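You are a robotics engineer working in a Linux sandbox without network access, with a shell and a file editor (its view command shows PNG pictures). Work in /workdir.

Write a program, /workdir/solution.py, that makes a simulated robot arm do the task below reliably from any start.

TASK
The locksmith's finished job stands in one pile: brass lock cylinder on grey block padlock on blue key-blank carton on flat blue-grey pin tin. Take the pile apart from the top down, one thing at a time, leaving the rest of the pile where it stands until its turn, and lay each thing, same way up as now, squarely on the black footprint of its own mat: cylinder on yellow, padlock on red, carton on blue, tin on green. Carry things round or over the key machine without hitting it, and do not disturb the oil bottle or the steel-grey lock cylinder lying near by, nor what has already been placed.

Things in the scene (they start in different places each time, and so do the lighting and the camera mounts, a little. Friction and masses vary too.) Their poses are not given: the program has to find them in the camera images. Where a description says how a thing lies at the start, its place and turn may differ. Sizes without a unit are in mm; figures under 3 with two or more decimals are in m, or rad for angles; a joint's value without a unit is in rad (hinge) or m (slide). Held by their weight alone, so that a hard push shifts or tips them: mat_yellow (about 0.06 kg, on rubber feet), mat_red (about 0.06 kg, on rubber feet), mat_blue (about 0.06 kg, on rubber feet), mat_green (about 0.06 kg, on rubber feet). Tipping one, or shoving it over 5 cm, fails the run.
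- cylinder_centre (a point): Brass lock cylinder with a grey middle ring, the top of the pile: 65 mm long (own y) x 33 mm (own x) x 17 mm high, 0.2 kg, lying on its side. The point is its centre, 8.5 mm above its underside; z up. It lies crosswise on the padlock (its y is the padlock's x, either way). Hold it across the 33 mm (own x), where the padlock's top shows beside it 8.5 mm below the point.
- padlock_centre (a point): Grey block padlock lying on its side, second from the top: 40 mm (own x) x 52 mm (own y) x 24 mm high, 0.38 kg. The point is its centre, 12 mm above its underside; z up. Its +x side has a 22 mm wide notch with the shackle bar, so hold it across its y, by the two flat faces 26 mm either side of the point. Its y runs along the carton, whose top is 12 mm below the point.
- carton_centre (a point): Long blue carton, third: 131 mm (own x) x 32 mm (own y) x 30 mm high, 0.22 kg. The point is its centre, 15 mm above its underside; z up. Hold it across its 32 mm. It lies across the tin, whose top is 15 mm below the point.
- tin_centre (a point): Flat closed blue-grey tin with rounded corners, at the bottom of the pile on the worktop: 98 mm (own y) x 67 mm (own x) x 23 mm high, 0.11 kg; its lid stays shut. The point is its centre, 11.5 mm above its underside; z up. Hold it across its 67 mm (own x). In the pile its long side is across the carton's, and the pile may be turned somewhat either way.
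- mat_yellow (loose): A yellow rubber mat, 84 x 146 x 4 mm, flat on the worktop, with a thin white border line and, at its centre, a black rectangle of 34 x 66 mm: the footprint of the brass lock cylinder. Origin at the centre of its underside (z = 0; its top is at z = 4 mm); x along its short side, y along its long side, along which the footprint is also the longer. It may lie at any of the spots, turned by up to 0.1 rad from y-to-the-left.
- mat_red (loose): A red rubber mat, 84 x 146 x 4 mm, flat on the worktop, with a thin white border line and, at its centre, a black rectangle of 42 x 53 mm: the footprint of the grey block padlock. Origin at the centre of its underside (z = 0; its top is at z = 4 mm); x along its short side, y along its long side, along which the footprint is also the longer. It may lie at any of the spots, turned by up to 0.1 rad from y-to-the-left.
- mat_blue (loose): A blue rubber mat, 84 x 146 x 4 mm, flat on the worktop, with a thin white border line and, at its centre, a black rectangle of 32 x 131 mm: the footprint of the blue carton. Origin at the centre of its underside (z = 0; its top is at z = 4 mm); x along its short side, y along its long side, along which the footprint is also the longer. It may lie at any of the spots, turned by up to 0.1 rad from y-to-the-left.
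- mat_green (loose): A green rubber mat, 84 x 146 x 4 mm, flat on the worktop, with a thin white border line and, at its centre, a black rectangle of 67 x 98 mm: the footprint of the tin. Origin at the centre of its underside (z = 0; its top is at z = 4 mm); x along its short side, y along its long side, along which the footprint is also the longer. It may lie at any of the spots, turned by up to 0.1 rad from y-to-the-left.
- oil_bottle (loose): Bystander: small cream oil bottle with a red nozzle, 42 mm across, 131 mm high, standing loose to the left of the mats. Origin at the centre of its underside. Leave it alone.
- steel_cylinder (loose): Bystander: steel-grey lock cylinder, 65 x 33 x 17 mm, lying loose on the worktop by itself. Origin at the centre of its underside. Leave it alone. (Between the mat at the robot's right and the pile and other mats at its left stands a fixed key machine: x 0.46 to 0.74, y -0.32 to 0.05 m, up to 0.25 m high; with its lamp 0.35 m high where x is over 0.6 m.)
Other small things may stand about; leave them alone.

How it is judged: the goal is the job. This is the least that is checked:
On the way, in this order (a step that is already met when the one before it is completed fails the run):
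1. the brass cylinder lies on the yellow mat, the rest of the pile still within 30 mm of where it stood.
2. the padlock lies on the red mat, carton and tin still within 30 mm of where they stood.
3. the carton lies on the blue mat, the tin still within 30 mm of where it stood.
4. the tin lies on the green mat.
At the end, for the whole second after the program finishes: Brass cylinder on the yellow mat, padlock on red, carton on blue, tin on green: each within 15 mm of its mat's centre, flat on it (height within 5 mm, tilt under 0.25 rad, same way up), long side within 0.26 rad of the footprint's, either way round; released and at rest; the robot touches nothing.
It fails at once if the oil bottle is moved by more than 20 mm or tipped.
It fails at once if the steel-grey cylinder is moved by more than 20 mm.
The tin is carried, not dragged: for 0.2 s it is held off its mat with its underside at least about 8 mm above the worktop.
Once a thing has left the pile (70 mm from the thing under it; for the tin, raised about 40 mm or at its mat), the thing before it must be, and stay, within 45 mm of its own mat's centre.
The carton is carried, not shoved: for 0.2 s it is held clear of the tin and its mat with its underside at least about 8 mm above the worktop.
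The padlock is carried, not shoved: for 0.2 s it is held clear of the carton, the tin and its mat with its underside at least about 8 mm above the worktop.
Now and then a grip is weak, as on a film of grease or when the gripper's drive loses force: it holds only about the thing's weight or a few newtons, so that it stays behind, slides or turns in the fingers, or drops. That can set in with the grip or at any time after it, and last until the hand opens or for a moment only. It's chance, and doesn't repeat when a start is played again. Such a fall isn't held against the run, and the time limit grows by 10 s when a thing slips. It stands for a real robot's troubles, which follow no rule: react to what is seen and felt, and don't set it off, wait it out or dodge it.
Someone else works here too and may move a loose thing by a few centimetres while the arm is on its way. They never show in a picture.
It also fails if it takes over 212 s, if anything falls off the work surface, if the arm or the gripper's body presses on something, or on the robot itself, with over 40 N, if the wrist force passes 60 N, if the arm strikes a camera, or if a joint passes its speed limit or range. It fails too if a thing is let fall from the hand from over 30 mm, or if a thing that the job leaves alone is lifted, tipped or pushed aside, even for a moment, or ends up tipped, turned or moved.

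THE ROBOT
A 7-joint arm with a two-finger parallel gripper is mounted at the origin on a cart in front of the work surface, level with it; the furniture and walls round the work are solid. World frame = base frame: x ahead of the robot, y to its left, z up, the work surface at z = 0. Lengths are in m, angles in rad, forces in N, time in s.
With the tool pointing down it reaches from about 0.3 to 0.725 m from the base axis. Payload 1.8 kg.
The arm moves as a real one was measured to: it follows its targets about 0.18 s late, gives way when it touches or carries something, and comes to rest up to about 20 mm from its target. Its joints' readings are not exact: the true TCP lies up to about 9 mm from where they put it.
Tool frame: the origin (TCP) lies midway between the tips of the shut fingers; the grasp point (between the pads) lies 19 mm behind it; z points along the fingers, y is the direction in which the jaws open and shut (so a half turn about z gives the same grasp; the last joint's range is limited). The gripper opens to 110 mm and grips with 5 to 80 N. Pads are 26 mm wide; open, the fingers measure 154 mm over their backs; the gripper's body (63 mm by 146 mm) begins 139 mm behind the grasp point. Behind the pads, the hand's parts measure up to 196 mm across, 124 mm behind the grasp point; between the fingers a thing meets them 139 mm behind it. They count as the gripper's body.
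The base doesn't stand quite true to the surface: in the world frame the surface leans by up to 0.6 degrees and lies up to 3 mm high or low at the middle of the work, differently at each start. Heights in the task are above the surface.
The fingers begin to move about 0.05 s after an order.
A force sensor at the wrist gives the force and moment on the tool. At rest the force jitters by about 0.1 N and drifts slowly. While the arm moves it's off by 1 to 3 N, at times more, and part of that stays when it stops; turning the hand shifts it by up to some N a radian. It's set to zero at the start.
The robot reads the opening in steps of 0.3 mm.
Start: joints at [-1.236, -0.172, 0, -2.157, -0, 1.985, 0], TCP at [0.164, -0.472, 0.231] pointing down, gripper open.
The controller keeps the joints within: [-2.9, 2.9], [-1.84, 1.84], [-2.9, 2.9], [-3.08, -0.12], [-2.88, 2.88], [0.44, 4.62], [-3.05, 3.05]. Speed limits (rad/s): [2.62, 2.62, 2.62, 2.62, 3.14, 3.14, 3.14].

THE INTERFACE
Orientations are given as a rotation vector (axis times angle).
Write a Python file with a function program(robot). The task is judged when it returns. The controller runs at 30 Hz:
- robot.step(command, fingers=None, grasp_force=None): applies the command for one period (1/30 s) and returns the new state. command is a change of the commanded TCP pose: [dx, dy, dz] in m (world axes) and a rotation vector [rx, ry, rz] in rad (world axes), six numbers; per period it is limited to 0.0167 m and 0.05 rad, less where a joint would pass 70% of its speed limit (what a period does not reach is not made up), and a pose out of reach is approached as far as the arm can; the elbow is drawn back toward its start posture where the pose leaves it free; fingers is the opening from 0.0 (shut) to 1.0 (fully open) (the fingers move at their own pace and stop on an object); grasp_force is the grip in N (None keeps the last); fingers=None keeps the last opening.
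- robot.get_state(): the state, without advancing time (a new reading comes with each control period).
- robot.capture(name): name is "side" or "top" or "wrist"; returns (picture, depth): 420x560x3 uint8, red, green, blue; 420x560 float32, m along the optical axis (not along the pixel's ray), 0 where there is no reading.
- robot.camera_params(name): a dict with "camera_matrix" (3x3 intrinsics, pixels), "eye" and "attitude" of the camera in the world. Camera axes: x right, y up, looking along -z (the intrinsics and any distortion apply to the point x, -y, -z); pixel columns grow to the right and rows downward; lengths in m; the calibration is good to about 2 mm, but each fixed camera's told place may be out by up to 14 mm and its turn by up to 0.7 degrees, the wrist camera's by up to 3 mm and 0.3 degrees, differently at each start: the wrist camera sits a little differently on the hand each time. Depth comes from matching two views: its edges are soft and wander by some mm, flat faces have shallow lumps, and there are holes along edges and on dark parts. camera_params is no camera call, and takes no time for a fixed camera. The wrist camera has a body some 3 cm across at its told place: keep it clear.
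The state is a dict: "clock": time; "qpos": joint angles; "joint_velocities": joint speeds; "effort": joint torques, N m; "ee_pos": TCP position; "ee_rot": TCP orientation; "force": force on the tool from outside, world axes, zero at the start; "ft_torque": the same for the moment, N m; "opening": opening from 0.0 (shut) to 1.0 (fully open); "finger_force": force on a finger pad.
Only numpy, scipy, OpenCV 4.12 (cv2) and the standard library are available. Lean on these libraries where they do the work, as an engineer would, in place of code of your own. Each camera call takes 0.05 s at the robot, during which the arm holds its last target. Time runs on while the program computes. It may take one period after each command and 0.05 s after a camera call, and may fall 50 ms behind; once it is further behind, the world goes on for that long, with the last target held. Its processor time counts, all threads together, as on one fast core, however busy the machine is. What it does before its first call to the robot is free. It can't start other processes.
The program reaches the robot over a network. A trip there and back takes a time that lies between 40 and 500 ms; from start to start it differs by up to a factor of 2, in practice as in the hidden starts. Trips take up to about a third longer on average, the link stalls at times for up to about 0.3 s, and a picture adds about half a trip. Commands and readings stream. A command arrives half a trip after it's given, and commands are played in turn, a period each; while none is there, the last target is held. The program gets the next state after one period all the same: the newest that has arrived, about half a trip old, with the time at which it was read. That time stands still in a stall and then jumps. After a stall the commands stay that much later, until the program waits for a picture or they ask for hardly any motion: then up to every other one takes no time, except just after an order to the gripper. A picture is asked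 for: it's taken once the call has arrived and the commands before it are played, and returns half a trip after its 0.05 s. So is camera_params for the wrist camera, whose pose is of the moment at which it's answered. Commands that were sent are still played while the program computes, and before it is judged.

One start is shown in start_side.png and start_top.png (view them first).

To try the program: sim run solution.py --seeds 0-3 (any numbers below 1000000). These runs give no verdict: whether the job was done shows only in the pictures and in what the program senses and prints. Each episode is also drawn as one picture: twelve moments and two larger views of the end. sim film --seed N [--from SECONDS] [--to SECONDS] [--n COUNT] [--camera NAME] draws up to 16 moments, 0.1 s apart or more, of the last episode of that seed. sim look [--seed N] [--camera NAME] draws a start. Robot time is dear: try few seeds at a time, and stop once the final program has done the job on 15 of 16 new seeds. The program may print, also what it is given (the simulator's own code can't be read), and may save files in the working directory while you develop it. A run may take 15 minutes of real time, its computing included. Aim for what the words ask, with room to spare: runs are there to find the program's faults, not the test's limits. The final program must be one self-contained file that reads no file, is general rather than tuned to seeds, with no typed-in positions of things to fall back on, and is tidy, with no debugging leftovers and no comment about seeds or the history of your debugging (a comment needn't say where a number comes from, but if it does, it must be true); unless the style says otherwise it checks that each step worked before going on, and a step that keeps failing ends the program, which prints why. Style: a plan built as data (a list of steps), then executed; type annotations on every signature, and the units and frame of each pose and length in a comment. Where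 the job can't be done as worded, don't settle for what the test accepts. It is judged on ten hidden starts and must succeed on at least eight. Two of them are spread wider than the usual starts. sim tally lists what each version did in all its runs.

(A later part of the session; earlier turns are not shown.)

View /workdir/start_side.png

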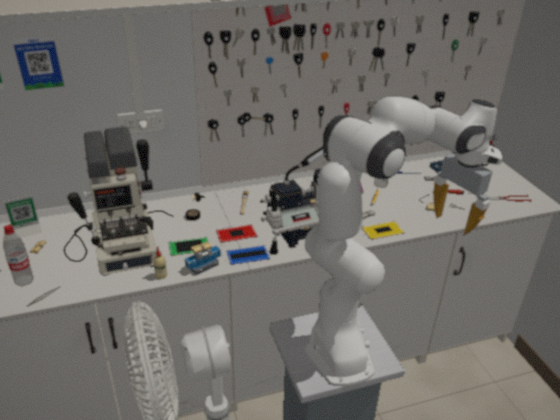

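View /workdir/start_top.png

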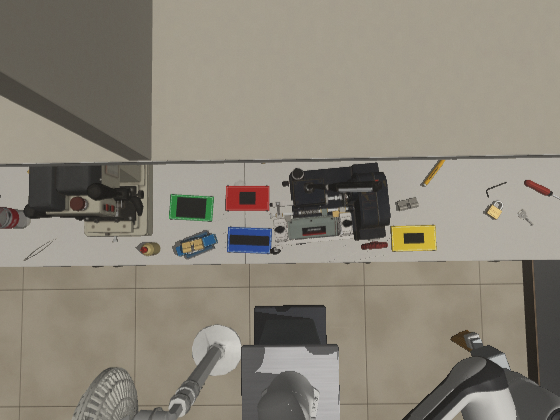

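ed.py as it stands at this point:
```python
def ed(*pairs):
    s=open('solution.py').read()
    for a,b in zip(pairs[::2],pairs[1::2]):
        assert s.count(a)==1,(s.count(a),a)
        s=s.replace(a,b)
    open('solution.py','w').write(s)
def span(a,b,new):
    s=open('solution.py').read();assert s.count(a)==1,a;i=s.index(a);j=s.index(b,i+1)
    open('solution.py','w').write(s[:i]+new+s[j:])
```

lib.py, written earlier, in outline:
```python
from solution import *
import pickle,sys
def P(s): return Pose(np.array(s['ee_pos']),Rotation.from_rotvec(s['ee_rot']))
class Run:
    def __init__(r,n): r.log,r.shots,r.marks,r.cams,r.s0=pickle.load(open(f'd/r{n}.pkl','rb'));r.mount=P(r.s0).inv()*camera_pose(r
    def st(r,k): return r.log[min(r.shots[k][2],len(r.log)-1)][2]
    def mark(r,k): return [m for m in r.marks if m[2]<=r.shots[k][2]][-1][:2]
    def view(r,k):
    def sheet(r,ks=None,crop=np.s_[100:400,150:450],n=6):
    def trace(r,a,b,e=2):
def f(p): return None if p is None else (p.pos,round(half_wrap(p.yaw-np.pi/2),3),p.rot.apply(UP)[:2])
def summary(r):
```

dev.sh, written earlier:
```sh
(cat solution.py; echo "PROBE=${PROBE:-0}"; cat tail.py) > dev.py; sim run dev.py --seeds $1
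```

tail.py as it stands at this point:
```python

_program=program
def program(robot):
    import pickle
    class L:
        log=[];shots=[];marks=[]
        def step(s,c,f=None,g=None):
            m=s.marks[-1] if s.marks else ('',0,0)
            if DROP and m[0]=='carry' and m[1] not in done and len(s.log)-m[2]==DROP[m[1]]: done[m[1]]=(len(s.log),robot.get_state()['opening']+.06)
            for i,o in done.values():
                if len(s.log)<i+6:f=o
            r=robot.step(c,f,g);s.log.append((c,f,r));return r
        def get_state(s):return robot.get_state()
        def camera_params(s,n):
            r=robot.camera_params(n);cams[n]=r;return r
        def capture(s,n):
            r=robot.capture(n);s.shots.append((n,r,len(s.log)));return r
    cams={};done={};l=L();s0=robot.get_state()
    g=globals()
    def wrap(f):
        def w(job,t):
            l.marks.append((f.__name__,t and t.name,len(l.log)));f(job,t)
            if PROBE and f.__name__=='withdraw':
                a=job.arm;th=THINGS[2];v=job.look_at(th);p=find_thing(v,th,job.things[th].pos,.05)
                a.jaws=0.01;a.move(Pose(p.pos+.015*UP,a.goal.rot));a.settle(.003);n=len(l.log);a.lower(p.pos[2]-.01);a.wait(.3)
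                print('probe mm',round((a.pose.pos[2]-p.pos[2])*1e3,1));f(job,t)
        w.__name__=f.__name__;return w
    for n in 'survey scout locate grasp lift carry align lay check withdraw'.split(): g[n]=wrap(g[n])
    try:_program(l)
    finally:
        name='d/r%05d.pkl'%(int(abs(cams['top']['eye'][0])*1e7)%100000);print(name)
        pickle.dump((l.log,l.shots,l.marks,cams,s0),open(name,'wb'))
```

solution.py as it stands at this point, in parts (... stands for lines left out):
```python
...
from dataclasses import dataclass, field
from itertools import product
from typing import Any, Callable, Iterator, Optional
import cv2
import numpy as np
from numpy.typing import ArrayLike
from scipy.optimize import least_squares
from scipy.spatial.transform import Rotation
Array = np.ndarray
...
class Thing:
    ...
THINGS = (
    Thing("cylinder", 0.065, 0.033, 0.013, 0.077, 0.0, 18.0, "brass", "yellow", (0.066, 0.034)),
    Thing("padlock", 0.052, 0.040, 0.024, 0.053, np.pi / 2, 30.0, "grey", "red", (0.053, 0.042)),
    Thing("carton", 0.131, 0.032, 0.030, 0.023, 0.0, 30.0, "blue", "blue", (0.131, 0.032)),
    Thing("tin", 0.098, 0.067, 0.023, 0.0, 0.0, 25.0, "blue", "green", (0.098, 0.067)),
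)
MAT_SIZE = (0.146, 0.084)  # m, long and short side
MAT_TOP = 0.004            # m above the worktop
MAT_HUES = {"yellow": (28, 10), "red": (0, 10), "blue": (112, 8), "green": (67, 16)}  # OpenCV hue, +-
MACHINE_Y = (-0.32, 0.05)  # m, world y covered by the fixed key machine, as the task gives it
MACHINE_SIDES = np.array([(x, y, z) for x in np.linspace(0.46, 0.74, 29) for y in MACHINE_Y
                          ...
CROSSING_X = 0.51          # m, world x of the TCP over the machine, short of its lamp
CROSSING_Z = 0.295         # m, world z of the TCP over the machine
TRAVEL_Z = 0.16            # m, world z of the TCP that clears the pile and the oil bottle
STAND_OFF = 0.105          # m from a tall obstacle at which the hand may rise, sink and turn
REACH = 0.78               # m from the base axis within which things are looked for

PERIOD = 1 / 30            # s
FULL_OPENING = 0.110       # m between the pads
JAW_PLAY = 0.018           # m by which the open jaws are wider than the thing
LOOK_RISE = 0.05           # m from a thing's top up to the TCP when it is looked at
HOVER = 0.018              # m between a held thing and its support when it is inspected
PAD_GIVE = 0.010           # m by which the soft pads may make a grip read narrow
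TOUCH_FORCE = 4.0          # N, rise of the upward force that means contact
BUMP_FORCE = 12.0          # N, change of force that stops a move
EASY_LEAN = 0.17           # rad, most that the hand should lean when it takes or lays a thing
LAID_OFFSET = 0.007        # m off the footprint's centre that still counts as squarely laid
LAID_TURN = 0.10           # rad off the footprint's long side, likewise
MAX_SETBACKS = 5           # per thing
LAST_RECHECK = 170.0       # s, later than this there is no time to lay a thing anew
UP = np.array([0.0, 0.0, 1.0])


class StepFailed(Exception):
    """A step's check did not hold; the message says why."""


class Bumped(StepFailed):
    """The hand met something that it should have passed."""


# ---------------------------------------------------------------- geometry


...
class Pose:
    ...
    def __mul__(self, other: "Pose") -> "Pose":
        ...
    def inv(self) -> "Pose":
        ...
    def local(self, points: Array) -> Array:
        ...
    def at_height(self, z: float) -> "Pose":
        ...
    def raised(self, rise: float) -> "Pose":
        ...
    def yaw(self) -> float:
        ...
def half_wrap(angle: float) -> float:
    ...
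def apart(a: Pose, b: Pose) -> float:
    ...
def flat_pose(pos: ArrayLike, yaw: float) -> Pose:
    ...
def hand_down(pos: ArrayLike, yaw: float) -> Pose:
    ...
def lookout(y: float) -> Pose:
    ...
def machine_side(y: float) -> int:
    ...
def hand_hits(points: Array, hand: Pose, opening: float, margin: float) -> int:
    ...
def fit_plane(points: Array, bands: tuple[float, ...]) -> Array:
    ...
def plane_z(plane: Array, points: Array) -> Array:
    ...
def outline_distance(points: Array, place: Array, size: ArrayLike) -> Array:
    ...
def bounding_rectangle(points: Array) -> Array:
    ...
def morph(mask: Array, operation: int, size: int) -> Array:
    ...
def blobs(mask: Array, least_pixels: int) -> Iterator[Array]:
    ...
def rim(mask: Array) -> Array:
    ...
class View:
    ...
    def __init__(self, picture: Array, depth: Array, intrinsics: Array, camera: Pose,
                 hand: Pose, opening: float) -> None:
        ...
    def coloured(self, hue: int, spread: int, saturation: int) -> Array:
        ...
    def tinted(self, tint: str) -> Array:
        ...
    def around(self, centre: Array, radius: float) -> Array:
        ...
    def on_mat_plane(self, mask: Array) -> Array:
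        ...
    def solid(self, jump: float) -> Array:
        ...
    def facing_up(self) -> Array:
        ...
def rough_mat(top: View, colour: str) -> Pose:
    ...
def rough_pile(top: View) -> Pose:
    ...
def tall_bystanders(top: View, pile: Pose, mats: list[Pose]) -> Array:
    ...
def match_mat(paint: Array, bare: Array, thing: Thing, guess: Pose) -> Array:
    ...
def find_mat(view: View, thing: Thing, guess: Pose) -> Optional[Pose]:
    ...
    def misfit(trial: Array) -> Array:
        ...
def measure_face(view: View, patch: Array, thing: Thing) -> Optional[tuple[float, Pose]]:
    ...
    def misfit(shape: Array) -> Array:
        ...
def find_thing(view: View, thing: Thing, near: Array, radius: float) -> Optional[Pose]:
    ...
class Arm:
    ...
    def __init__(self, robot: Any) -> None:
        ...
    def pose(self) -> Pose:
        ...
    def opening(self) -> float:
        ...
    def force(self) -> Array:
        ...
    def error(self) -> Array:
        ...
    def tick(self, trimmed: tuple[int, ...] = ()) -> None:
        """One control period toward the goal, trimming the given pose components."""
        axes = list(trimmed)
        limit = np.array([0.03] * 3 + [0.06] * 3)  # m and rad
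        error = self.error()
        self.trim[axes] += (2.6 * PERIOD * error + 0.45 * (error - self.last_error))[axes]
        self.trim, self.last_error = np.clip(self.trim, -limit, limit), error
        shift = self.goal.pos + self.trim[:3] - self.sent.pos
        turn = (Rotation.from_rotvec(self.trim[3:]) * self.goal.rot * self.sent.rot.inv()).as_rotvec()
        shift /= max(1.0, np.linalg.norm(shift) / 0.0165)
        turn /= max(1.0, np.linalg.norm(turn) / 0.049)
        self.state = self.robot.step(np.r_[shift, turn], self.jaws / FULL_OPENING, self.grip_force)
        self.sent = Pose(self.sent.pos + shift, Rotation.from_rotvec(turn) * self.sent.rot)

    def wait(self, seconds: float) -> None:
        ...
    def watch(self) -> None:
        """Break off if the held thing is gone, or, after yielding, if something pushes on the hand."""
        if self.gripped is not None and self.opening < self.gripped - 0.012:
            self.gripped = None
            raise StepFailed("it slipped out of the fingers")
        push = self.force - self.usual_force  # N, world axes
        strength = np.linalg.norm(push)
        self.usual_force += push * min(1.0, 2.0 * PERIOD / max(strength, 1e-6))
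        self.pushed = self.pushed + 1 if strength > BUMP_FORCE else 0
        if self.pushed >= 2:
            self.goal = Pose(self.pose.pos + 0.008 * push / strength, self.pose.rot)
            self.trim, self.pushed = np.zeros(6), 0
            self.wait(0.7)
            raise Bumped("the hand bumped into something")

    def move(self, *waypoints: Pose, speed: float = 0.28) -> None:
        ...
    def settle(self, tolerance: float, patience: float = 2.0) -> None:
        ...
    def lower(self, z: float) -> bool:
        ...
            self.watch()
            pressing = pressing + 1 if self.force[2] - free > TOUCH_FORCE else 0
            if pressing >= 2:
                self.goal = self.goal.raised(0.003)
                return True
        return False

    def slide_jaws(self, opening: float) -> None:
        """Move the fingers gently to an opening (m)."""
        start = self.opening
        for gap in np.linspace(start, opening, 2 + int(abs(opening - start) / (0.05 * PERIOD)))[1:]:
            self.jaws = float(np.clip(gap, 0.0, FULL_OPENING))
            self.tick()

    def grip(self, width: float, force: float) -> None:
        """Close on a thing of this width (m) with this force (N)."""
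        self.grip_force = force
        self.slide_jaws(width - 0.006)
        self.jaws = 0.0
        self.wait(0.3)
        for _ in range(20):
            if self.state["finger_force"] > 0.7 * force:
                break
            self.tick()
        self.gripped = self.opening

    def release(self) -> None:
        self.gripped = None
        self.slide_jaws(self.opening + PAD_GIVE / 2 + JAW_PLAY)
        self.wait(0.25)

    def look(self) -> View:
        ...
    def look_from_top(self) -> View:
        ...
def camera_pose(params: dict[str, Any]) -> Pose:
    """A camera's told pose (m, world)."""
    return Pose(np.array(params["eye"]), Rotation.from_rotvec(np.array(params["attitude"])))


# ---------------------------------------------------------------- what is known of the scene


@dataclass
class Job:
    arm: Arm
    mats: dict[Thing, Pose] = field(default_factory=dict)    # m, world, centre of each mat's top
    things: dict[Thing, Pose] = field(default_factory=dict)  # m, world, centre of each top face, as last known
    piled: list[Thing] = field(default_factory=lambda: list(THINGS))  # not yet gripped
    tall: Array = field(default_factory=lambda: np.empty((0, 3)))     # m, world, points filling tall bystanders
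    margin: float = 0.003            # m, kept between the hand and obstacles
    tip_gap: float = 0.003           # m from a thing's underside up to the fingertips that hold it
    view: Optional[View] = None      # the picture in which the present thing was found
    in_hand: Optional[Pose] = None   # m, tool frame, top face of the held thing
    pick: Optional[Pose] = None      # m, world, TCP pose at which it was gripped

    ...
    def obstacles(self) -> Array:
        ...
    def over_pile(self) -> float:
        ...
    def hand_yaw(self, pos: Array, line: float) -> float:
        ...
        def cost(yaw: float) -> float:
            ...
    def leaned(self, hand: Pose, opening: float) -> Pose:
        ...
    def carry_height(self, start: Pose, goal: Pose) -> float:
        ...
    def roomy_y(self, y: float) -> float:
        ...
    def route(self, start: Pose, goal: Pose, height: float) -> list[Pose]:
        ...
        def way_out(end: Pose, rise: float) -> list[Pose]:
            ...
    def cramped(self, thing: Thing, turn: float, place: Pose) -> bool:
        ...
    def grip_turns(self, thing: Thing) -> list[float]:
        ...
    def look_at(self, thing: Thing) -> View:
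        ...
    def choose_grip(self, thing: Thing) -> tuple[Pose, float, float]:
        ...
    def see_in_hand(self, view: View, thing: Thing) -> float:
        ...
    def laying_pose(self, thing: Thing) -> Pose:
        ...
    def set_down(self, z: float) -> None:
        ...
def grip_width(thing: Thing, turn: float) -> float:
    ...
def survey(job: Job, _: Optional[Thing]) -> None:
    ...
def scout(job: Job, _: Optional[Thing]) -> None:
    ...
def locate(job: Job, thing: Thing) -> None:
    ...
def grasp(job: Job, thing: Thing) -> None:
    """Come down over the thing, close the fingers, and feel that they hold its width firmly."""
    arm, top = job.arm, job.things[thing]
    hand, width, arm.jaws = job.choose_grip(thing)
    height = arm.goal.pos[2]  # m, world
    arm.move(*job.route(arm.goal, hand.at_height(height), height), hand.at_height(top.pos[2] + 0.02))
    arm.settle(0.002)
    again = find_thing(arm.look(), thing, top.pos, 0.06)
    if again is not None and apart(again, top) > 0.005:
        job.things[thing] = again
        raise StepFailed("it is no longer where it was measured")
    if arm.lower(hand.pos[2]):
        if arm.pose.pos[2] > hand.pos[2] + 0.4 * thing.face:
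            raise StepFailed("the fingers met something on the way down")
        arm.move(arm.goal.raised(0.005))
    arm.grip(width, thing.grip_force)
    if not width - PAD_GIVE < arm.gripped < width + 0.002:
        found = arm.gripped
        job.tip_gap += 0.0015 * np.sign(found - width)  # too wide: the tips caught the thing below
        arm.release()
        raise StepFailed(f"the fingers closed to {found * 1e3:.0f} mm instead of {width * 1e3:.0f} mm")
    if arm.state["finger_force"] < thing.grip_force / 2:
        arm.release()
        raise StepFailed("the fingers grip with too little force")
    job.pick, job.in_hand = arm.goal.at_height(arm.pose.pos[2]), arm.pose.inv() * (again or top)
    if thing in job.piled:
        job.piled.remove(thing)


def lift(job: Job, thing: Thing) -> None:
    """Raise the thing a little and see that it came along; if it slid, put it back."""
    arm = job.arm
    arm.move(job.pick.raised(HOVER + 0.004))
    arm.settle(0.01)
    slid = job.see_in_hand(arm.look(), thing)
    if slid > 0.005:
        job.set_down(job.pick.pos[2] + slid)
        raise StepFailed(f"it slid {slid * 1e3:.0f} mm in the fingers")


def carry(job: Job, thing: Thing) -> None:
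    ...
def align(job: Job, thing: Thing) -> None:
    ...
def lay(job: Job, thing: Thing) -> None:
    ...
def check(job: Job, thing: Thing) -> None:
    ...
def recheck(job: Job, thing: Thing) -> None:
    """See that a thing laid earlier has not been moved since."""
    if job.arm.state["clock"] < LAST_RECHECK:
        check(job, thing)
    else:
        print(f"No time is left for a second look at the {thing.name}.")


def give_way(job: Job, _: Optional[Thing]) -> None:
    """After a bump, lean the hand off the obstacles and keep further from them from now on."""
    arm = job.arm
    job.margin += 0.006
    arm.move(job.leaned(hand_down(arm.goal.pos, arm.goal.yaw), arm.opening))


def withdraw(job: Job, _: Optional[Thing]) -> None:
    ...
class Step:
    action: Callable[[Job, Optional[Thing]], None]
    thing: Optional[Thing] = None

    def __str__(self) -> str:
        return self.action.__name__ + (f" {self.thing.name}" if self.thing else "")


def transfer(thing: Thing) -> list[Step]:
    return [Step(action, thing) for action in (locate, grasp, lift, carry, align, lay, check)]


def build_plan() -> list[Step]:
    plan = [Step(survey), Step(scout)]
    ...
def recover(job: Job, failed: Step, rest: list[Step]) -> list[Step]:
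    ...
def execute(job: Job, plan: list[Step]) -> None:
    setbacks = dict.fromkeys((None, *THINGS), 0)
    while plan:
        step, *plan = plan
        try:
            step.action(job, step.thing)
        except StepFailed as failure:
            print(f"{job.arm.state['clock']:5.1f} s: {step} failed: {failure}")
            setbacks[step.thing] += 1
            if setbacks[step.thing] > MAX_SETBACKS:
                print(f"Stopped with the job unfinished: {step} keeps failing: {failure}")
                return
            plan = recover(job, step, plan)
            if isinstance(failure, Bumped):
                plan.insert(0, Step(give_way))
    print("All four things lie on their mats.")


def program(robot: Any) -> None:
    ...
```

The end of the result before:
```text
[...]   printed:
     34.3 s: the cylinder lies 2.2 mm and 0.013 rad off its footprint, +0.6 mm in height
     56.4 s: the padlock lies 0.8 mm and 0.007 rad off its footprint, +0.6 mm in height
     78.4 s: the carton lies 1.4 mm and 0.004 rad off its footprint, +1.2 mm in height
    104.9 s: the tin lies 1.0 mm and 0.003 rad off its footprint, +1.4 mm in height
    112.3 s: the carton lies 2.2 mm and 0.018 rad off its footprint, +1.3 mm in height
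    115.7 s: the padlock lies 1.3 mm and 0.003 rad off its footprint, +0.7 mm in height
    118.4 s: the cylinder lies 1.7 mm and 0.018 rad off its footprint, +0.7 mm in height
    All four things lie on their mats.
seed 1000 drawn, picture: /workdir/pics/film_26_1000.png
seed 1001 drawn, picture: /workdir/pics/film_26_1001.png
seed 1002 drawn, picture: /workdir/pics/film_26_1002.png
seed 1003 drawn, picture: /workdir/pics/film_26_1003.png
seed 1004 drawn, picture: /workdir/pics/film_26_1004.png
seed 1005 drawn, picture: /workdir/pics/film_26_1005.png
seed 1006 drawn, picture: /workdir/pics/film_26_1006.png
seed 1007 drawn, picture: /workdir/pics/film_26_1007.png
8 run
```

```bash
cd /workdir; sim run solution.py --seeds 1008-1015 | tee last.txt | grep -v drawn; sim tally; python3 -c "
import cv2,glob,numpy as np
c=[]
for s in range(1000,1016):
    i=cv2.imread(glob.glob(f'pics/film_*_{s}.png')[0])[675:]
    i=np.hstack([cv2.resize(i[:,:600],(267,200)),i[130:330,720:1120]]);cv2.putText(i,str(s),(280,20),0,.6,(0,0,255),2);c.append(i)
c+=[c[0]*0]*2
cv2.imwrite('m.png',np.vstack([np.hstack(c[i:i+3]) for i in range(0,18,3)]))"
```

View /workdir/m.png

```text
seed 1008: ran (121.62 s, 0.18 s of it while the program computed)
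  peaks (forces smoothed over 0.04 s; joint_speed as a share of its limit): {'wrist_N': 4.72, 'joint_speed': 0.53}; upsets: ['mat_yellow was moved 19 mm at 18.2 s']
  printed:
     29.7 s: the cylinder lies 0.6 mm and 0.009 rad off its footprint, +0.7 mm in height
     53.4 s: the padlock lies 1.0 mm and 0.010 rad off its footprint, +0.7 mm in height
     79.2 s: the carton lies 0.2 mm and 0.010 rad off its footprint, +1.3 mm in height
    103.9 s: the tin lies 1.8 mm and 0.012 rad off its footprint, +1.3 mm in height
    109.7 s: the carton lies 0.2 mm and 0.001 rad off its footprint, +1.2 mm in height
    115.0 s: the padlock lies 1.1 mm and 0.029 rad off its footprint, +0.7 mm in height
    119.4 s: the cylinder lies 0.9 mm and 0.003 rad off its footprint, +0.7 mm in height
    All four things lie on their mats.
seed 1009: ran (126.58 s, 0.16 s of it while the program computed)
  peaks (forces smoothed over 0.04 s; joint_speed as a share of its limit): {'wrist_N': 7.01, 'joint_speed': 0.59}; upsets: ['mat_yellow was moved 32 mm at 8.8 s']
  printed:
     34.6 s: the cylinder lies 0.4 mm and 0.001 rad off its footprint, +0.9 mm in height
     56.5 s: the padlock lies 1.9 mm and 0.003 rad off its footprint, +0.7 mm in height
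     81.3 s: the carton lies 0.8 mm and 0.006 rad off its footprint, +1.4 mm in height
    109.3 s: the tin lies 0.8 mm and 0.008 rad off its footprint, +1.5 mm in height
    115.7 s: the carton lies 0.1 mm and 0.005 rad off its footprint, +1.4 mm in height
    121.1 s: the padlock lies 2.1 mm and 0.005 rad off its footprint, +0.8 mm in height
    124.3 s: the cylinder lies 0.6 mm and 0.004 rad off its footprint, +0.8 mm in height
    All four things lie on their mats.
seed 1010: ran (122.8 s, 0.06 s of it while the program computed)
  peaks (forces smoothed over 0.04 s; joint_speed as a share of its limit): {'wrist_N': 6.18, 'joint_speed': 0.49}
  printed:
     30.7 s: the cylinder lies 0.7 mm and 0.007 rad off its footprint, +0.7 mm in height
     57.3 s: the padlock lies 1.3 mm and 0.018 rad off its footprint, +0.7 mm in height
     81.2 s: the carton lies 2.1 mm and 0.003 rad off its footprint, +1.3 mm in height
    103.6 s: the tin lies 0.6 mm and 0.003 rad off its footprint, +1.4 mm in height
    109.0 s: the carton lies 1.9 mm and 0.005 rad off its footprint, +1.3 mm in height
    113.7 s: the padlock lies 1.0 mm and 0.005 rad off its footprint, +0.7 mm in height
    120.6 s: the cylinder lies 0.6 mm and 0.019 rad off its footprint, +0.7 mm in height
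    All four things lie on their mats.
seed 1011: ran (128.55 s, 0.1 s of it while the program computed)
  peaks (forces smoothed over 0.04 s; joint_speed as a share of its limit): {'wrist_N': 5.61, 'joint_speed': 0.53}; upsets: ['mat_yellow was moved 32 mm at 8.5 s']
  printed:
     31.4 s: the cylinder lies 1.7 mm and 0.007 rad off its footprint, +0.7 mm in height
     56.5 s: the padlock lies 1.3 mm and 0.018 rad off its footprint, +0.5 mm in height
     82.7 s: the carton lies 2.1 mm and 0.008 rad off its footprint, +1.2 mm in height
    108.6 s: the tin lies 1.0 mm and 0.005 rad off its footprint, +1.2 mm in height
    113.2 s: the carton lies 2.1 mm and 0.005 rad off its footprint, +1.2 mm in height
    119.3 s: the padlock lies 0.8 mm and 0.008 rad off its footprint, +0.5 mm in height
    126.3 s: the cylinder lies 1.8 mm and 0.003 rad off its footprint, +0.8 mm in height
    All four things lie on their mats.
seed 1012: ran (117.31 s, 0.11 s of it while the program computed)
  peaks (forces smoothed over 0.04 s; joint_speed as a share of its limit): {'wrist_N': 6.92, 'joint_speed': 0.49}
  printed:
     27.0 s: the cylinder lies 1.1 mm and 0.025 rad off its footprint, +0.8 mm in height
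     50.1 s: the padlock lies 2.1 mm and 0.002 rad off its footprint, +0.7 mm in height
     76.0 s: the carton lies 1.5 mm and 0.004 rad off its footprint, +1.4 mm in height
     99.3 s: the tin lies 0.4 mm and 0.009 rad off its footprint, +1.4 mm in height
    106.2 s: the carton lies 0.5 mm and 0.013 rad off its footprint, +1.4 mm in height
    112.3 s: the padlock lies 2.2 mm and 0.004 rad off its footprint, +0.7 mm in height
    115.1 s: the cylinder lies 1.1 mm and 0.021 rad off its footprint, +0.8 mm in height
    All four things lie on their mats.
seed 1013: ran (129.57 s, 0.36 s of it while the program computed)
  peaks (forces smoothed over 0.04 s; joint_speed as a share of its limit): {'wrist_N': 6.09, 'joint_speed': 0.52}; upsets: ['mat_yellow was moved 30 mm at 8.4 s']
  printed:
     30.6 s: the cylinder lies 1.3 mm and 0.008 rad off its footprint, +0.7 mm in height
     57.9 s: the padlock lies 1.3 mm and 0.005 rad off its footprint, +0.6 mm in height
     87.9 s: the carton lies 0.7 mm and 0.000 rad off its footprint, +1.1 mm in height
    113.7 s: the tin lies 0.8 mm and 0.000 rad off its footprint, +1.2 mm in height
    116.2 s: the carton lies 0.7 mm and 0.007 rad off its footprint, +1.1 mm in height
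    121.5 s: the padlock lies 1.1 mm and 0.010 rad off its footprint, +0.6 mm in height
    127.3 s: the cylinder lies 1.8 mm and 0.022 rad off its footprint, +0.7 mm in height
    All four things lie on their mats.
seed 1014: ran (123.29 s, 0.31 s of it while the program computed)
  peaks (forces smoothed over 0.04 s; joint_speed as a share of its limit): {'wrist_N': 5.67, 'joint_speed': 0.52}
  printed:
     31.9 s: the cylinder lies 2.2 mm and 0.004 rad off its footprint, +0.8 mm in height
     56.2 s: the padlock lies 1.1 mm and 0.010 rad off its footprint, +0.6 mm in height
     81.2 s: the carton lies 2.4 mm and 0.011 rad off its footprint, +1.3 mm in height
    107.9 s: the tin lies 1.3 mm and 0.000 rad off its footprint, +1.4 mm in height
    114.2 s: the carton lies 3.1 mm and 0.003 rad off its footprint, +1.3 mm in height
    117.9 s: the padlock lies 1.4 mm and 0.005 rad off its footprint, +0.6 mm in height
    121.0 s: the cylinder lies 1.9 mm and 0.007 rad off its footprint, +0.7 mm in height
    All four things lie on their mats.
seed 1015: ran (128.76 s, 0.15 s of it while the program computed)
  peaks (forces smoothed over 0.04 s; joint_speed as a share of its limit): {'wrist_N': 5.27, 'joint_speed': 0.49}; upsets: ['mat_yellow was moved 29 mm at 23.4 s']
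  printed:
     33.2 s: the cylinder lies 0.5 mm and 0.013 rad off its footprint, +0.8 mm in height
     60.6 s: the padlock lies 2.9 mm and 0.015 rad off its footprint, +0.7 mm in height
     86.0 s: the carton lies 1.0 mm and 0.011 rad off its footprint, +1.2 mm in height
    111.5 s: the tin lies 1.0 mm and 0.003 rad off its footprint, +1.3 mm in height
    116.9 s: the carton lies 1.2 mm and 0.007 rad off its footprint, +1.2 mm in height
    119.2 s: the padlock lies 2.1 mm and 0.020 rad off its footprint, +0.7 mm in height
    126.5 s: the cylinder lies 0.6 mm and 0.014 rad off its footprint, +0.7 mm in height
    All four things lie on their mats.
8 run
version 1, e0.py: 1 runs, on seeds 2; peak wrist force 0 N, highest fall 0 mm, largest shift of a thing to be left alone 1 mm
version 2, e1.py: 1 runs, on seeds 2; peak wrist force 2 N, highest fall 0 mm, largest shift of a thing to be left alone 2 mm
version 3, dev.py: 1 runs, on seeds 2; peak wrist force 3 N, highest fall 0 mm, largest shift of a thing to be left alone 2 mm
version 4, dev.py: 1 runs, on seeds 2; peak wrist force 19 N, highest fall 0 mm, largest shift of a thing to be left alone 2 mm
version 5, dev.py: 3 runs, on seeds 22,29,36; peak wrist force 34 N, highest fall 0 mm, largest shift of a thing to be left alone 1 mm
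version 6, dev.py: 4 runs, on seeds 20,22,43,55; peak wrist force 41 N, highest fall 0 mm, largest shift of a thing to be left alone 1 mm
version 7, dev.py: 4 runs, on seeds 25,43,48-49; peak wrist force 6 N, highest fall 17 mm, largest shift of a thing to be left alone 2 mm
version 8, dev.py: 2 runs, on seeds 13,19; peak wrist force 10 N, highest fall 236 mm, largest shift of a thing to be left alone 0 mm
version 9, dev.py: 1 runs, on seeds 10; peak wrist force 4 N, highest fall 645 mm, largest shift of a thing to be left alone 1 mm
version 10, solution.py as it stands: 16 runs, on seeds 1000-1015; peak wrist force 7 N, highest fall 40 mm, largest shift of a thing to be left alone 2 mm
```

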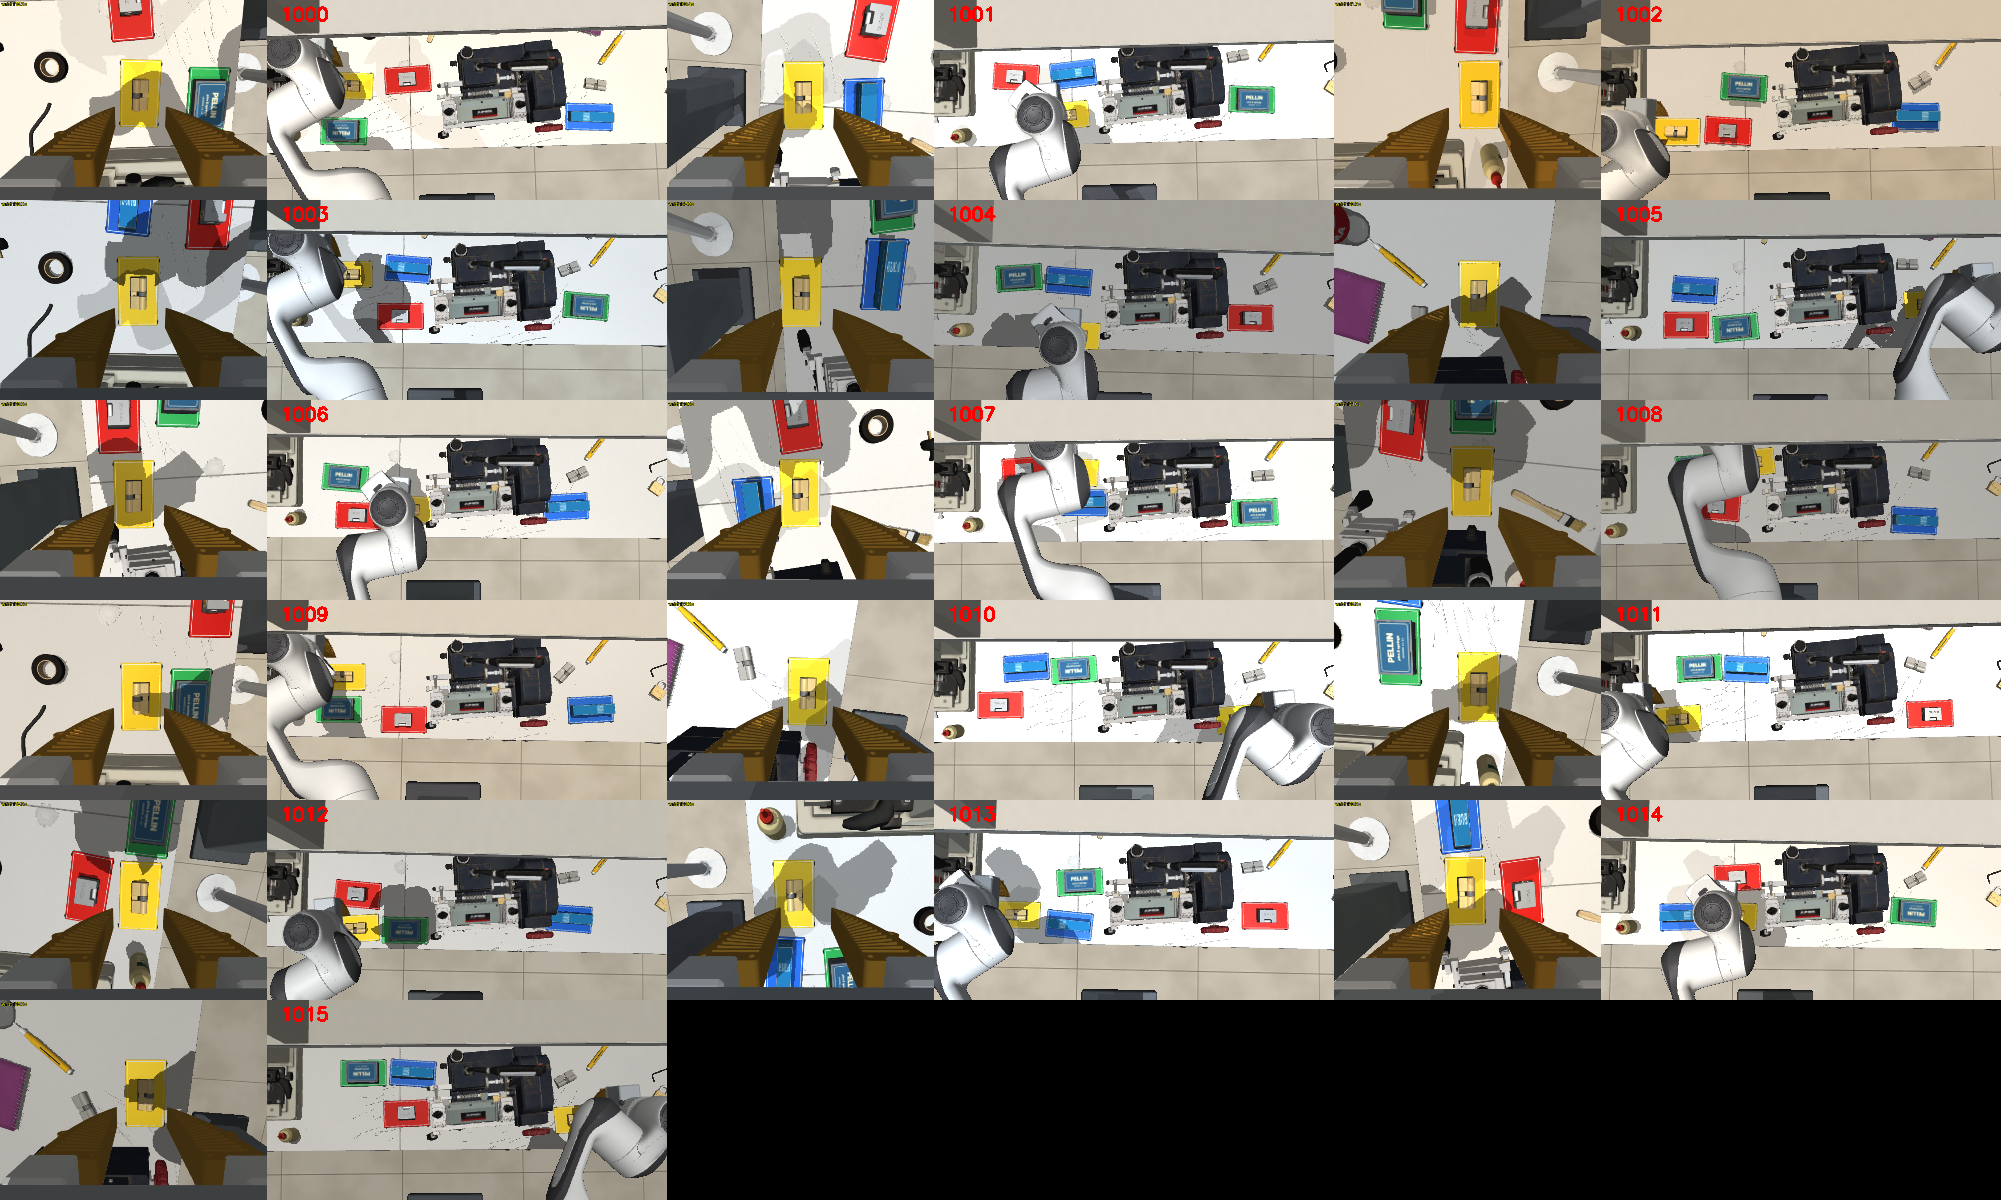

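```bash
cd /workdir; a=$(sim film --seed 1004 --from 16.8 --to 18.3 --n 16 --camera wrist|cut -d' ' -f2); b=$(sim film --seed 1004 --from 14 --to 28 --n 8 --camera wrist|cut -d' ' -f2); c=$(sim film --seed 1002 --from 94 --to 98.2 --n 8 --camera wrist|cut -d' ' -f2); python3 -c "
import cv2,numpy as np
i=[cv2.imread(x) for x in '$a $b $c'.split()];cv2.imwrite('m.png',i[0]);cv2.imwrite('m2.png',np.vstack(i[1:]))"
```

View /workdir/m.png

View /workdir/m2.png

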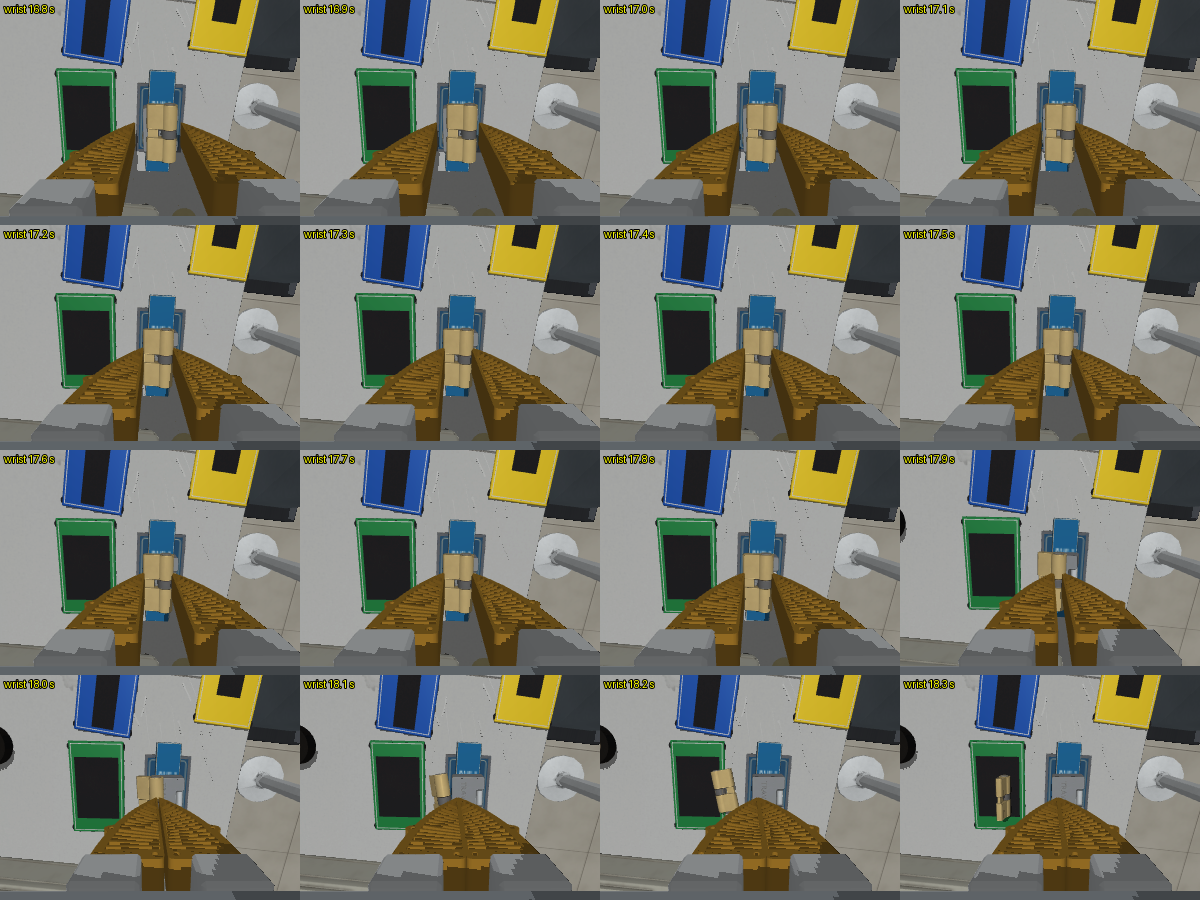

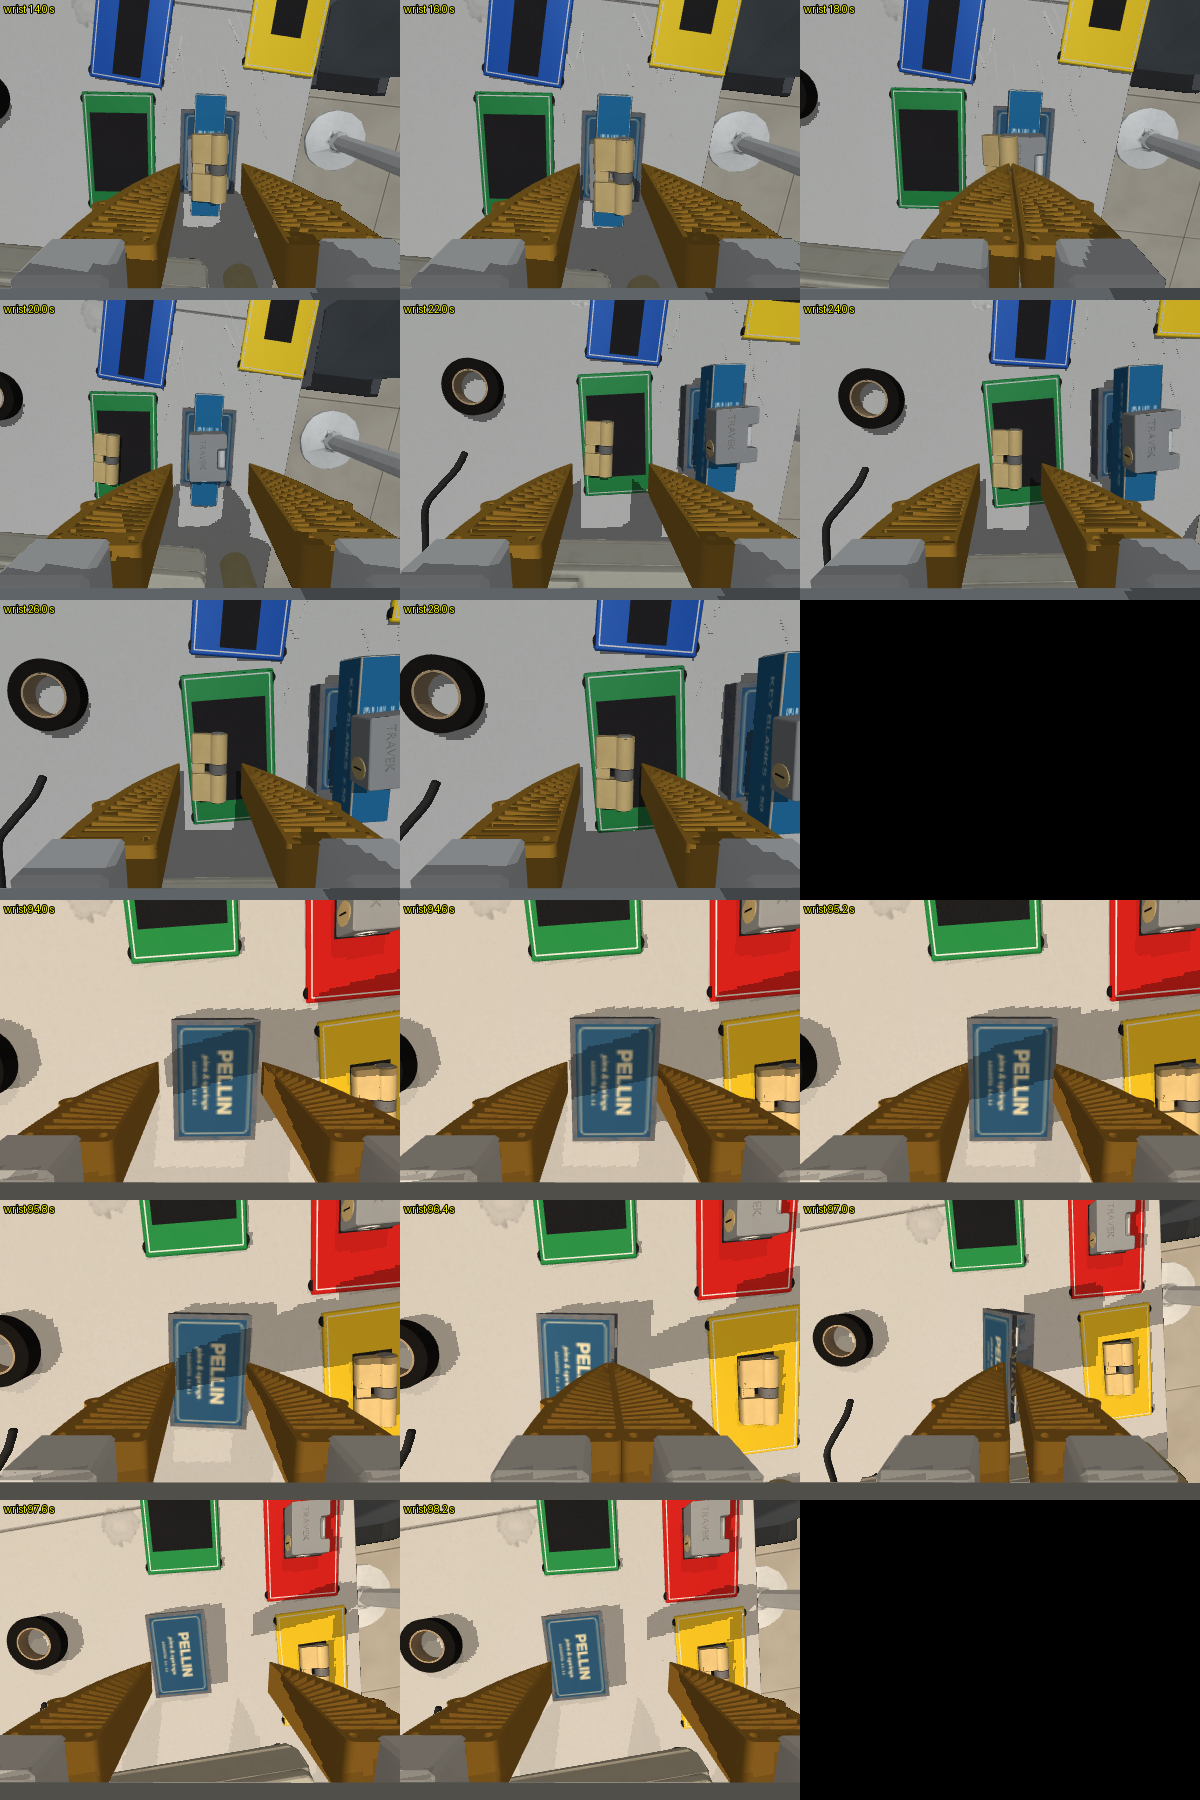

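```bash
cd /workdir; python3 - <<'E'
from ed import *
span('    def grip(','    def release','''    def grip(self, width: float, force: float) -> None:
        """Close on a thing of this width (m) with this force (N)."""
        self.grip_force = force
        self.slide_jaws(width - 2 * SQUEEZE)
        self.wait(0.3)
        while self.state["finger_force"] < 0.9 * force and self.jaws > width - PAD_GIVE - 2 * SQUEEZE:
            self.jaws -= TIGHTENING * PERIOD
            self.tick()
        self.gripped = self.opening

''')
ed('''TOUCH_FORCE =''','''SQUEEZE = 0.003            # m by which holding jaws are ordered narrower, so they can't snap shut on a slip
TIGHTENING = 0.015         # m/s at which holding jaws follow a thing that gives
TOUCH_FORCE =''',
'''        self.state = self.robot.step(''','''        if self.gripped is not None:
            self.jaws = max(self.opening - SQUEEZE, self.jaws - TIGHTENING * PERIOD, 0.0)
        self.state = self.robot.step(''',
'''        if self.gripped is not None and self.opening < self.gripped - 0.012:
            self.gripped = None
            raise StepFailed("it slipped out of the fingers")
''','''        if self.gripped is not None:
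            closed_in = self.gripped - self.opening  # m
            if closed_in > PAD_GIVE or (closed_in > SQUEEZE / 2 and self.state["finger_force"] < 0.5):
                self.gripped = None
                raise Slipped("it slipped out of the grip")
''',
'''class Bumped(''','''class Slipped(StepFailed):
    """The fingers no longer hold the thing as they took it."""


class Bumped(''',
'''    def slide_jaws(''','''    def rise(self, z: float) -> None:
        """Go straight up, slowly at first, until the TCP is at world z (m)."""
        start = self.pose.pos[2]
        while self.pose.pos[2] < z - 0.005 and self.goal.pos[2] < z + 0.015:
            off_line = np.linalg.norm(self.error()[:2]) > 0.002
            speed = 0.006 if off_line else min(0.015 + max(0.0, self.pose.pos[2] - start), 0.025)  # m/s
            self.goal = self.goal.raised(speed * PERIOD)
            self.tick((0, 1, 3, 4, 5))
            self.watch()
        self.trim[2] += self.goal.pos[2] - z
        self.goal = self.goal.at_height(z)

    def slide_jaws(''',
'''    arm.move(job.pick.raised(HOVER + 0.004))
    arm.settle(0.01)
''','''    start = arm.pose.pos[2]  # m, world
    arm.rise(start + HOVER)
''','job.set_down(job.pick.pos[2] + slid)','job.set_down(start + slid)',
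'job.pick, job.in_hand = arm.goal.at_height(arm.pose.pos[2]), arm','job.in_hand = arm',
'''    pick: Optional[Pose] = None      # m, world, TCP pose at which it was gripped
''','',
'''def give_way(''','''def let_go(job: Job, _: Optional[Thing]) -> None:
    """After a slip, open the fingers; if they still pinch the thing, first lower it until it rests."""
    if job.arm.state["finger_force"] > 2.0:
        job.arm.lower(0.0)
    job.arm.release()


def give_way(''',
'''            plan = recover(job, step, plan)
            if isinstance(failure, Bumped):
                plan.insert(0, Step(give_way))
''','''            plan = FIRST_AID.get(type(failure), []) + recover(job, step, plan)
''',
'''def transfer(''','''FIRST_AID = {Slipped: [Step(let_go)], Bumped: [Step(give_way)]}


def transfer(''')
s=open('tail.py').read().replace("s.shots.append((n,r,len(s.log)))","s.shots.append((n,(r[0],r[1].astype(np.float16)),len(s.log)))");open('tail.py','w').write(s)
E
DROP="dict(tin=5)" bash dev.sh 1004 | tee o.txt; python3 -c "
from lib import *
import re
r=Run(re.search(r'd/r(\d+)',open('o.txt').read())[1]);summary(r)
t=[r.log[i][2]['clock'] for a,n,i in r.marks if a=='lift'];r.trace(t[0]-.6,t[0]+3.2,4)
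t=[r.log[i][2]['clock'] for a,n,i in r.marks if a=='carry' and n=='tin'];r.trace(t[0],t[0]+1.6,3)
for (a,t,i),(_,_,j) in zip(r.marks,r.marks[1:]):
  if a in('lift','carry','align'):print(a,t,round(min(s['finger_force'] for _,_,s in r.log[i:j]),1),end='; ')"
```

```text
seed 1004: stopped at 20.95 s: the program stopped with an error, or used up its computing time (20.95 s, 0.06 s of it while the program computed)
  peaks (forces smoothed over 0.04 s; joint_speed as a share of its limit): {'wrist_N': 2.21, 'joint_speed': 0.52}; upsets: ['mat_yellow was moved 32 mm at 8.3 s']
  printed:
    Traceback (most recent call last):
      File "/workdir/dev.py", line 1009, in program
        try:_program(l)
            ~~~~~~~~^^^
      File "/workdir/dev.py", line 979, in program
        execute(Job(Arm(robot)), build_plan())
        ~~~~~~~^^^^^^^^^^^^^^^^^^^^^^^^^^^^^^^
      File "/workdir/dev.py", line 966, in execute
        step.action(job, step.thing)
        ~~~~~~~~~~~^^^^^^^^^^^^^^^^^
      File "/workdir/dev.py", line 1002, in w
        l.marks.append((f.__name__,t and t.name,len(l.log)));f(job,t)
                                                             ~^^^^^^^
      File "/workdir/dev.py", line 843, in carry
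        arm.move(*job.route(arm.goal, above, job.carry_height(arm.goal, above)), speed=0.2 if crossing else 0.11)
        ~~~~~~~~^^^^^^^^^^^^^^^^^^^^^^^^^^^^^^^^^^^^^^^^^^^^^^^^^^^^^^^^^^^^^^^^^^^^^^^^^^^^^^^^^^^^^^^^^^^^^^^^^
      File "/workdir/dev.py", line 496, in move
        self.tick()
        ~~~~~~~~~^^
      File "/workdir/dev.py", line 452, in tick
        self.state = self.robot.step(np.r_[shift, turn], self.jaws / FULL_OPENING, self.grip_force)
                     ~~~~~~~~~~~~~~~^^^^^^^^^^^^^^^^^^^^^^^^^^^^^^^^^^^^^^^^^^^^^^^^^^^^^^^^^^^^^^^
      File "/workdir/dev.py", line 989, in step
        if DROP and m[0]=='carry' and m[1] not in done and len(s.log)-m[2]==DROP[m[1]]: done[m[1]]=(len(s.log),robot.get_state()['opening']+.06)
                                                                            ~~~~^^^^^^
    KeyError: 'cylinder'
    d/r83656.pkl
seed 1004 drawn, picture: /workdir/pics/film_35_1004.png
1 run
scout    None 0.4 +6.7 Fmax 4.8 open 110.0 ff 0
locate   cylinder 7.2 +3.7 Fmax 2.5 open 63.0 ff 0
grasp    cylinder 11.0 +6.3 Fmax 2.0 open 29.3 ff 18
lift     cylinder 17.3 +3.6 Fmax 2.8 open 29.3 ff 18
16.82 [545.6 301.5  85.1] [-0.  0.] [0.6 0.2 0.1] cmd 33.4 open 46.1 ff 0.0
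16.97 [545.6 301.5  85. ] [-0.  0.] [-0.4 -0.2  0.2] cmd 27.0 open 39.4 ff 0.4
17.09 [545.5 301.8  85. ] [-0.001  0.   ] [-0.1 -0.2  0.2] cmd 27.0 open 33.3 ff 0.2
17.23 [545.4 301.8  85. ] [-0.  0.] [-0.1  0.1  0.5] cmd 27.0 open 29.3 ff 18.0
17.37 [545.4 301.8  85. ] [-0.  0.] [-0.  -0.   0.7] cmd 26.3 open 29.3 ff 18.0
17.49 [545.4 301.8  85. ] [-0.  0.] [-0.   0.   0.7] cmd 26.3 open 29.3 ff 18.0
17.63 [545.4 301.8  85. ] [-0.  0.] [-0.   0.   0.7] cmd 26.3 open 29.3 ff 18.0
17.76 [545.4 301.8  85. ] [-0.  0.] [0.  0.  0.9] cmd 26.3 open 29.3 ff 18.0
17.88 [545.4 301.8  84.9] [-0.  0.] [0.  0.1 1. ] cmd 26.3 open 29.3 ff 18.0
18.03 [545.5 301.8  85. ] [-0.  0.] [ 0.   0.2 -0.3] cmd 26.3 open 29.3 ff 18.0
18.16 [545.5 301.8  85.1] [-0.  0.] [ 0.2  0.5 -1.4] cmd 26.3 open 29.3 ff 18.0
18.30 [545.7 301.5  85.1] [0. 0.] [-0.1  0.3 -1.7] cmd 26.3 open 29.3 ff 18.0
18.43 [546.1 301.2  85.5] [0.001 0.   ] [-0.1  0.2 -2.5] cmd 26.3 open 29.3 ff 18.0
18.56 [546.6 301.2  86.8] [0.003 0.001] [ 0.   0.4 -2.1] cmd 26.3 open 29.3 ff 18.0
18.69 [547.2 301.6  88.6] [0.005 0.002] [ 0.1 -0.5 -1.9] cmd 26.3 open 29.3 ff 18.0
18.83 [547.6 302.1  90.2] [0.007 0.003] [ 0.  -0.  -1.7] cmd 26.3 open 29.3 ff 18.0
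18.96 [547.7 302.5  90.9] [0.008 0.004] [ 0.2  0.2 -2.3] cmd 26.3 open 29.3 ff 18.0
19.09 [547.8 302.7  91.3] [0.009 0.004] [ 0.1  0.1 -2.1] cmd 26.3 open 29.3 ff 18.0
19.23 [547.8 303.   91.8] [0.01  0.005] [ 0.3 -0.3 -2.3] cmd 26.3 open 29.3 ff 18.0
19.37 [547.5 302.8  92.4] [0.009 0.005] [ 0.5 -0.5 -1.9] cmd 26.3 open 29.3 ff 18.0
19.49 [546.4 302.1  93.1] [0.007 0.004] [-0.  -0.3 -1.8] cmd 26.3 open 29.3 ff 18.0
19.62 [545.1 301.2  93.9] [0.004 0.002] [ 0.4 -0.  -1.7] cmd 26.3 open 29.3 ff 18.0
19.76 [543.8 300.2  94.9] [ 0. -0.] [ 0.4  0.2 -2.3] cmd 26.3 open 29.3 ff 18.0
19.90 [542.7 299.5  95.8] [-0.002 -0.002] [ 0.   0.  -2.1] cmd 26.3 open 29.3 ff 18.0
20.03 [542.1 299.2  96.6] [-0.003 -0.002] [-0.2 -0.1 -2.3] cmd 26.3 open 29.3 ff 18.0
20.16 [541.7 299.   98.2] [-0.004 -0.002] [-0.2 -0.2 -2.8] cmd 26.3 open 29.3 ff 18.0
20.30 [541.5 299.1 101.3] [-0.002 -0.002] [-0.1 -0.2 -2.5] cmd 26.3 open 29.3 ff 18.0
20.43 [541.6 299.3 104.4] [-0.    -0.001] [ 0.1  0.  -2. ] cmd 26.3 open 29.3 ff 18.0
Traceback (most recent call last):
  File "<string>", line 6, in <module>
    t=[r.log[i][2]['clock'] for a,n,i in r.marks if a=='carry' and n=='tin'];r.trace(t[0],t[0]+1.6,3)
                                                                                     ~^^^
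IndexError: list index out of range
```

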